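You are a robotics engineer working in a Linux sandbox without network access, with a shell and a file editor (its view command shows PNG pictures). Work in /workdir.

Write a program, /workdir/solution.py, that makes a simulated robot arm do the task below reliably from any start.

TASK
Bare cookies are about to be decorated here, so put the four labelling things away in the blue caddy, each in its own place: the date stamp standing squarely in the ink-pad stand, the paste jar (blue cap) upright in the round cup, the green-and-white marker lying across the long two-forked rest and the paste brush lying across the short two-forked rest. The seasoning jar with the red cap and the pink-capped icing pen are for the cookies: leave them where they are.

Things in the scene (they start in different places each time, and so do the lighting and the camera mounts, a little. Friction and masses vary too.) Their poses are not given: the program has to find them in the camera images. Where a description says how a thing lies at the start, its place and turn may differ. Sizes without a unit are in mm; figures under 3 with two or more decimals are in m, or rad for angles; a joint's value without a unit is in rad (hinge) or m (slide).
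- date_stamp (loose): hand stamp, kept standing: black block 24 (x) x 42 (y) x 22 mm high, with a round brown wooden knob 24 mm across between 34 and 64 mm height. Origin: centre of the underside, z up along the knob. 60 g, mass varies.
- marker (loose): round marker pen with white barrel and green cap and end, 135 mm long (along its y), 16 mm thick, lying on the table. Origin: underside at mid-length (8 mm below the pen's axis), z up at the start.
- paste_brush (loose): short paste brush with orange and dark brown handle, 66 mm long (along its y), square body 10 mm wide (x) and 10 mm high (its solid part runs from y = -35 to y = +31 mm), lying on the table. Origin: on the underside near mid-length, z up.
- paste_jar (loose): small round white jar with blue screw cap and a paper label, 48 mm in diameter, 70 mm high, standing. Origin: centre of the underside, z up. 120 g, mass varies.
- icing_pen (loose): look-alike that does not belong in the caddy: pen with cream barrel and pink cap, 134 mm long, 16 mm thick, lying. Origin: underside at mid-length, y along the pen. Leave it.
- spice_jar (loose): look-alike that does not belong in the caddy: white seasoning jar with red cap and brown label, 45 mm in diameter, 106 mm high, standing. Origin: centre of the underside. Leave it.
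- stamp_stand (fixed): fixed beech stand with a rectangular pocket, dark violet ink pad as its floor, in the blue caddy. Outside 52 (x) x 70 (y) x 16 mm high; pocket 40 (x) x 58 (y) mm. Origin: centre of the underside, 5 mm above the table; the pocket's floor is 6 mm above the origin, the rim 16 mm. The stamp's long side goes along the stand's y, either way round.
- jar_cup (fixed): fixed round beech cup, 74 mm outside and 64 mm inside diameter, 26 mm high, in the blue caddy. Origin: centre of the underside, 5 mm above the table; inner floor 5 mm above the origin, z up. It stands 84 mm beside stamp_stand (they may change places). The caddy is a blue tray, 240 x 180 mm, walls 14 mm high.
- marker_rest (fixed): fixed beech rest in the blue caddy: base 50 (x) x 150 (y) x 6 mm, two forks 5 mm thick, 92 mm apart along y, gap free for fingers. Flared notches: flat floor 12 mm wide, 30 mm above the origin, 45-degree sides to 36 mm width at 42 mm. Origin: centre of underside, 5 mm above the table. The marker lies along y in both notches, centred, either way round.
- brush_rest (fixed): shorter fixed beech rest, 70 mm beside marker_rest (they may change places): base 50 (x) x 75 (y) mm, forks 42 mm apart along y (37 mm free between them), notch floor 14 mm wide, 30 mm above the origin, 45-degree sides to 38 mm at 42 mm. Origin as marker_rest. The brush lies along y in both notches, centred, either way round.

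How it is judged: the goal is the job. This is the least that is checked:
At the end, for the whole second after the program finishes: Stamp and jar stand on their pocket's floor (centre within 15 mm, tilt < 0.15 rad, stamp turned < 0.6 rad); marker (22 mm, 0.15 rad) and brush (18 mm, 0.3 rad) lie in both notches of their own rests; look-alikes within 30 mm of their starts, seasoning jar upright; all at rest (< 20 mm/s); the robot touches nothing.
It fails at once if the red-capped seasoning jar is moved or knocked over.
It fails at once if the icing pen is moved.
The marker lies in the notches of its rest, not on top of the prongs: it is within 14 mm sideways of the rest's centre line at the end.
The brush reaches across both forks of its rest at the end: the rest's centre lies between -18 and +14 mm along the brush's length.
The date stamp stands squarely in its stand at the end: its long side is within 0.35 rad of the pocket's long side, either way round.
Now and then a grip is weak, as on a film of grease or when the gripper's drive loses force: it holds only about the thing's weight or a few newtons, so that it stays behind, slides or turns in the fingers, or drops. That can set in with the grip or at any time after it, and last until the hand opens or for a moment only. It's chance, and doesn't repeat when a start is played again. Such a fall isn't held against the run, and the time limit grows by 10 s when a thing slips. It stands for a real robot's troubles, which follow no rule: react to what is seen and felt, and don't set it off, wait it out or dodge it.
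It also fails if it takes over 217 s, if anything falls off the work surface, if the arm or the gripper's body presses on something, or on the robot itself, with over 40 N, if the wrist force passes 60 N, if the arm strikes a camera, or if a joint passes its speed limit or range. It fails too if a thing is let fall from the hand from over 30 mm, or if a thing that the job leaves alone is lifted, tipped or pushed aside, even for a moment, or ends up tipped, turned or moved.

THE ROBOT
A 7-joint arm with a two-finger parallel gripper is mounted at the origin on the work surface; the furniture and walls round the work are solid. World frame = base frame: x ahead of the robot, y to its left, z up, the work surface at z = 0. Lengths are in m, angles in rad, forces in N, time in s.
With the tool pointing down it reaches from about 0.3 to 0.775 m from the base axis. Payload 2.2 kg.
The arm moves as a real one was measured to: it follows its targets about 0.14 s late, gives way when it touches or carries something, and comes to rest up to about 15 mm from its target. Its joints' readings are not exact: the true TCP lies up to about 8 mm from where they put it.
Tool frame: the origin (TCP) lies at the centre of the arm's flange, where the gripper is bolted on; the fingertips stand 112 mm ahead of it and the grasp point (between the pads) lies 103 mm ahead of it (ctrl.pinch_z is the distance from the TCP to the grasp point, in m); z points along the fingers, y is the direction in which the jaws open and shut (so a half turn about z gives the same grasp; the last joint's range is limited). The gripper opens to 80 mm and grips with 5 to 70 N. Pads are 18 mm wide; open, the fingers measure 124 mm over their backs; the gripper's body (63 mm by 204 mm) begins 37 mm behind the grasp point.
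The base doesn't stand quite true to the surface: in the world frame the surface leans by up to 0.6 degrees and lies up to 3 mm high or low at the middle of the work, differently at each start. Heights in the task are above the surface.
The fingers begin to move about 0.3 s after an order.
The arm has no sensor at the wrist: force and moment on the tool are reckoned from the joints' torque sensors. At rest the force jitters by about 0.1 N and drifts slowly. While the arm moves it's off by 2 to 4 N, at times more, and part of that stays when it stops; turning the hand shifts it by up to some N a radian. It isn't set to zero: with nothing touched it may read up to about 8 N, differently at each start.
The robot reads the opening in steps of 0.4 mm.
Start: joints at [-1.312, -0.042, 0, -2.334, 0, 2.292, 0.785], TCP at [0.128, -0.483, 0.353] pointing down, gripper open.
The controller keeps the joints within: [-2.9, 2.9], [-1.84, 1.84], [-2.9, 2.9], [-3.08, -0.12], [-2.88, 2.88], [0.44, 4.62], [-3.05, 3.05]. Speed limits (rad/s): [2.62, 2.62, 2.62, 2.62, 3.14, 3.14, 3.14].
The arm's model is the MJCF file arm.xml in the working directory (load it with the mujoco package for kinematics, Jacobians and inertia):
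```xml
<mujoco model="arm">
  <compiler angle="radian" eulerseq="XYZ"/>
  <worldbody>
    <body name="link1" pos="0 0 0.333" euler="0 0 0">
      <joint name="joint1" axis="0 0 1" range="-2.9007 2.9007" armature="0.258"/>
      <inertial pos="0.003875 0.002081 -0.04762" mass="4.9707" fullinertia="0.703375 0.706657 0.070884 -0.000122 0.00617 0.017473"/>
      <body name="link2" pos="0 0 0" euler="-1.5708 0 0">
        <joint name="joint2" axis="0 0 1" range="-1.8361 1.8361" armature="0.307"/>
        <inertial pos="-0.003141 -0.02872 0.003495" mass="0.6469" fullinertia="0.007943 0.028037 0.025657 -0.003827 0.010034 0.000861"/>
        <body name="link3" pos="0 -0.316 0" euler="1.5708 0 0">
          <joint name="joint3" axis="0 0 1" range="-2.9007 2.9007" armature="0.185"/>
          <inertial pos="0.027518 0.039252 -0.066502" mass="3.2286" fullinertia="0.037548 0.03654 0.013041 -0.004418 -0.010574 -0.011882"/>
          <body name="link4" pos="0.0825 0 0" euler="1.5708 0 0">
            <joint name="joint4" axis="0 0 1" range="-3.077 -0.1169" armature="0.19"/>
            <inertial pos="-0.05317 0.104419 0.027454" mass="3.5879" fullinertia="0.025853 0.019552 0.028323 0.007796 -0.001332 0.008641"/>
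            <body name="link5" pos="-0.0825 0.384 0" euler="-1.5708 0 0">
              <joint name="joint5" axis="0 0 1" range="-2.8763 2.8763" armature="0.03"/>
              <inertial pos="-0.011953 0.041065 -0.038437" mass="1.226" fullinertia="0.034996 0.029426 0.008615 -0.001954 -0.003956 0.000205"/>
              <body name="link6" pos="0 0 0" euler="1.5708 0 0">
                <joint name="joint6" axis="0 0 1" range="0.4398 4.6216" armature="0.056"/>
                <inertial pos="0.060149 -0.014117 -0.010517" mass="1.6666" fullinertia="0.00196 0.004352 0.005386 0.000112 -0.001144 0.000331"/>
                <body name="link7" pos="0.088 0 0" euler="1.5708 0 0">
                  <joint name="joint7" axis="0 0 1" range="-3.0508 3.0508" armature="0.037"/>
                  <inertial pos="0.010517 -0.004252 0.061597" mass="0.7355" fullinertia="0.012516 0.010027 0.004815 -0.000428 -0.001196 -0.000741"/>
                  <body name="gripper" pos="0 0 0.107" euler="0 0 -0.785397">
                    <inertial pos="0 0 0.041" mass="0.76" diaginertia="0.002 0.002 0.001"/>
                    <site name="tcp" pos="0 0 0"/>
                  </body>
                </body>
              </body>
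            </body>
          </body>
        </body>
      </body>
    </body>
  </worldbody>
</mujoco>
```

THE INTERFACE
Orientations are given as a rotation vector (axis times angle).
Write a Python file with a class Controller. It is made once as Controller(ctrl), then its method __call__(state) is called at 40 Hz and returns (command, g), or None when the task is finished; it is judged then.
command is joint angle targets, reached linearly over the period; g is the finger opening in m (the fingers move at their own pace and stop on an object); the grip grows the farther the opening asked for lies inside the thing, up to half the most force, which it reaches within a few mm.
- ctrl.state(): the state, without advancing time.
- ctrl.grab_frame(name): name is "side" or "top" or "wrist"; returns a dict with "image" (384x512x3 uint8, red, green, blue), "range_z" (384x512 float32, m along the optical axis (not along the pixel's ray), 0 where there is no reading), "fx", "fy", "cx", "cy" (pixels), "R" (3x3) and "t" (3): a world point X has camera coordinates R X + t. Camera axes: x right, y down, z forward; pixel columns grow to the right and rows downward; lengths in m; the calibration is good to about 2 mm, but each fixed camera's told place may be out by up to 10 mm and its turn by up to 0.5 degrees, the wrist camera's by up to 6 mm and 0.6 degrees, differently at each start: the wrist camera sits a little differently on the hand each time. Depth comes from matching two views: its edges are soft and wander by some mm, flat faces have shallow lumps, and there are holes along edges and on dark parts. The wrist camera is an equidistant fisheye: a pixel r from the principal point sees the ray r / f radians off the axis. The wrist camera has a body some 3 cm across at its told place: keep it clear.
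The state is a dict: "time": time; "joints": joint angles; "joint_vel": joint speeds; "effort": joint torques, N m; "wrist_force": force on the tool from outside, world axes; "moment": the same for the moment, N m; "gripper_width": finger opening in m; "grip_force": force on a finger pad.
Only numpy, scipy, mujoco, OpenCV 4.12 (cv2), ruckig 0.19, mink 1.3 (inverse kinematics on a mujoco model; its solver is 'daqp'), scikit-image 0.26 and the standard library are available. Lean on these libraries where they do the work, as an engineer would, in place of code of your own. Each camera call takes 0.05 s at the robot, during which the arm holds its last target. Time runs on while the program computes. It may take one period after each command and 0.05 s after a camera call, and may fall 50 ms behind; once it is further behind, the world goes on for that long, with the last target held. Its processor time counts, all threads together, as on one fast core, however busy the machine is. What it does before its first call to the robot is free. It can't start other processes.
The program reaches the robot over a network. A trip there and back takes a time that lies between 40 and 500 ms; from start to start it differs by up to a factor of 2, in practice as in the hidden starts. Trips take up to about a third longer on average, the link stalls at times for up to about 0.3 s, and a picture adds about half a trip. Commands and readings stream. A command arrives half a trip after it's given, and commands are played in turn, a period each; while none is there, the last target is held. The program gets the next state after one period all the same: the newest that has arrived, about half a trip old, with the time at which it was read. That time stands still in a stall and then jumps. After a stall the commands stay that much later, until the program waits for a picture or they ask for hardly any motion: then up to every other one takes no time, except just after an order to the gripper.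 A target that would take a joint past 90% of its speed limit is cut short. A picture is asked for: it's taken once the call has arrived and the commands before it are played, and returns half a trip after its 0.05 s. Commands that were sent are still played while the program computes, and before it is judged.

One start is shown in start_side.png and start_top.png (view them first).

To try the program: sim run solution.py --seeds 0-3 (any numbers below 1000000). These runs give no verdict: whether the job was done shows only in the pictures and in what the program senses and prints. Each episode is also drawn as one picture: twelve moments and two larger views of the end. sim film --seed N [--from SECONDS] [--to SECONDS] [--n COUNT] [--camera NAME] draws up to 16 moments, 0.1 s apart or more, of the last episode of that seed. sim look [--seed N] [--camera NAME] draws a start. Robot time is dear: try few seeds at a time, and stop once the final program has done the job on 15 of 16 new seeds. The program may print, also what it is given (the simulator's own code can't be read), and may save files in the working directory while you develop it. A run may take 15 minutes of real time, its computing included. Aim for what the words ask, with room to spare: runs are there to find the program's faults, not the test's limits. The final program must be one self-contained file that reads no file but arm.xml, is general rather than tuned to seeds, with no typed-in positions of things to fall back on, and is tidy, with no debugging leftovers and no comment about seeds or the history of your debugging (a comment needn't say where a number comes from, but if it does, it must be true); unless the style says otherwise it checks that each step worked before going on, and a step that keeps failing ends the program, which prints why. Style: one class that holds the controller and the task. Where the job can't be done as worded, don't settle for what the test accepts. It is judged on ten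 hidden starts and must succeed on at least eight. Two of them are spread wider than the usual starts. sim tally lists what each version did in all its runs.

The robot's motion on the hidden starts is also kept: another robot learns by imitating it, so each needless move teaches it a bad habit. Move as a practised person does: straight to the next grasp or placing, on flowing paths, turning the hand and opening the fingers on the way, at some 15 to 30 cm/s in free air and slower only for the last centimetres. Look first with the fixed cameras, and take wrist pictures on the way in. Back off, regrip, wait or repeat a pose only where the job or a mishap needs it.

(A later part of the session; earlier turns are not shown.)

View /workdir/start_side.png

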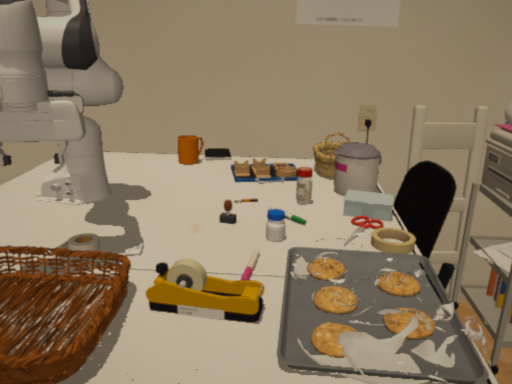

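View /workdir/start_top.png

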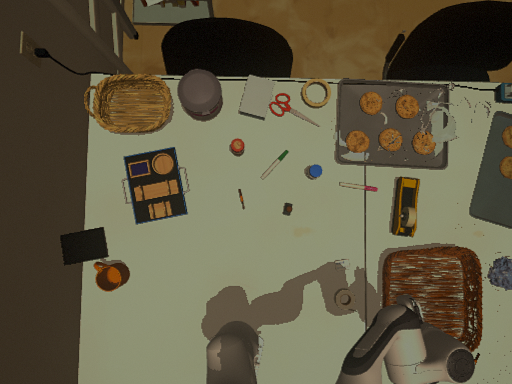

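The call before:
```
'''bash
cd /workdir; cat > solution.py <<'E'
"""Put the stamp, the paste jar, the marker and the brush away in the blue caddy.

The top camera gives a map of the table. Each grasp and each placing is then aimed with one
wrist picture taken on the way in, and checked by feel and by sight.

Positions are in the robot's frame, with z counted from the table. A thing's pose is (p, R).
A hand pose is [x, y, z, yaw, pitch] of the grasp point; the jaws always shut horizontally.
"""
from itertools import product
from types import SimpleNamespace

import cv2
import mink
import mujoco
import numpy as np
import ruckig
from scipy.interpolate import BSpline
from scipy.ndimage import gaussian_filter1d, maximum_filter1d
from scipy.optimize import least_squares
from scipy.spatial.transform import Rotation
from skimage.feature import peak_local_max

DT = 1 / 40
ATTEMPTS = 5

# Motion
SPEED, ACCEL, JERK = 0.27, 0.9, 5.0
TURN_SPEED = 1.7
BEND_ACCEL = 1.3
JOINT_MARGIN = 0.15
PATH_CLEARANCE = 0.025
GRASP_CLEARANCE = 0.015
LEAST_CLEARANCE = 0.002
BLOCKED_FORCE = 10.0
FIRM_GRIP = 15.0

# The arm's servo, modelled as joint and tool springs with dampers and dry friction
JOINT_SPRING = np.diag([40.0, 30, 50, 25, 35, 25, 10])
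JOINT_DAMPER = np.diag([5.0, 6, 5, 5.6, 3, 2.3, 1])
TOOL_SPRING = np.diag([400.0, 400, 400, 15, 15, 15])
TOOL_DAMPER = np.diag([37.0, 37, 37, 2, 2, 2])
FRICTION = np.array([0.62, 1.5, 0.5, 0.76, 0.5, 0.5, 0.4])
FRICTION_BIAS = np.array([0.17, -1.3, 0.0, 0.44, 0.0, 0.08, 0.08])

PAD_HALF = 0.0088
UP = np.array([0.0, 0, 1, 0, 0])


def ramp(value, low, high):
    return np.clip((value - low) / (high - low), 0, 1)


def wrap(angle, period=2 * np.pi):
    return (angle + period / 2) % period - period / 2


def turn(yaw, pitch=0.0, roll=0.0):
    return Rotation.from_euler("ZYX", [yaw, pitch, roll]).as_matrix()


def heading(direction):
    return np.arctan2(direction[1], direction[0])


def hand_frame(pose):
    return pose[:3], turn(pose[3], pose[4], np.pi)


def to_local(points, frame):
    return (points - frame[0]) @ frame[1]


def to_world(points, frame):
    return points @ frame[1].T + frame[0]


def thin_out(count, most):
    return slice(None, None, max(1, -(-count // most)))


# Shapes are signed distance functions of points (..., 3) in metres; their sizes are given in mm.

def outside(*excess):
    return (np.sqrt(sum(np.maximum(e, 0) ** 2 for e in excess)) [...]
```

View /workdir/pics/a.png

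```text
data/cap0_981.pkl 0.95 0.01 [-2.657  -3.914  -2.1857] ['caddy 0.93', 'caddy 0.75', 'caddy 0.99', 'caddy 0.72', 'marker 0.91', 'brush 0.33', 'stamp 0.68', 'jar 1.56'] 19720 marker [ 0.4436 -0.3409  0.0103 -0.0866  0.    ] 0.087
data/cap1_980.pkl 0.89 0.04 [-2.9458  2.4593 -3.5817] ['caddy 1.03', 'caddy 0.76', 'caddy 0.93', 'caddy 0.73', 'marker 0.96', 'brush 1.15', 'stamp 0.62', 'jar 1.63'] 18946 brush [ 0.6809 -0.6419  0.0103  0.5565  0.    ] -0.007
the top camera does not find the brush
Traceback (most recent call last):
  File "/workdir/dev/off.py", line 28, in <module>
    th,plan=c.choose_next()
            ~~~~~~~~~~~~~^^
  File "/workdir/solution.py", line 265, in choose_next
    waiting.sort(key=lambda t: (not t.disturbed, t.axis, np.linalg.norm(t.pose[0] - self.pose[:3])
    ~~~~~~~~~~~~^^^^^^^^^^^^^^^^^^^^^^^^^^^^^^^^^^^^^^^^^^^^^^^^^^^^^^^^^^^^^^^^^^^^^^^^^^^^^^^^^^
  File "/workdir/solution.py", line 265, in <lambda>
    waiting.sort(key=lambda t: (not t.disturbed, t.axis, np.linalg.norm(t.pose[0] - self.pose[:3])
                                                                        ~~~~~~^^^
TypeError: 'NoneType' object is not subscriptable
```

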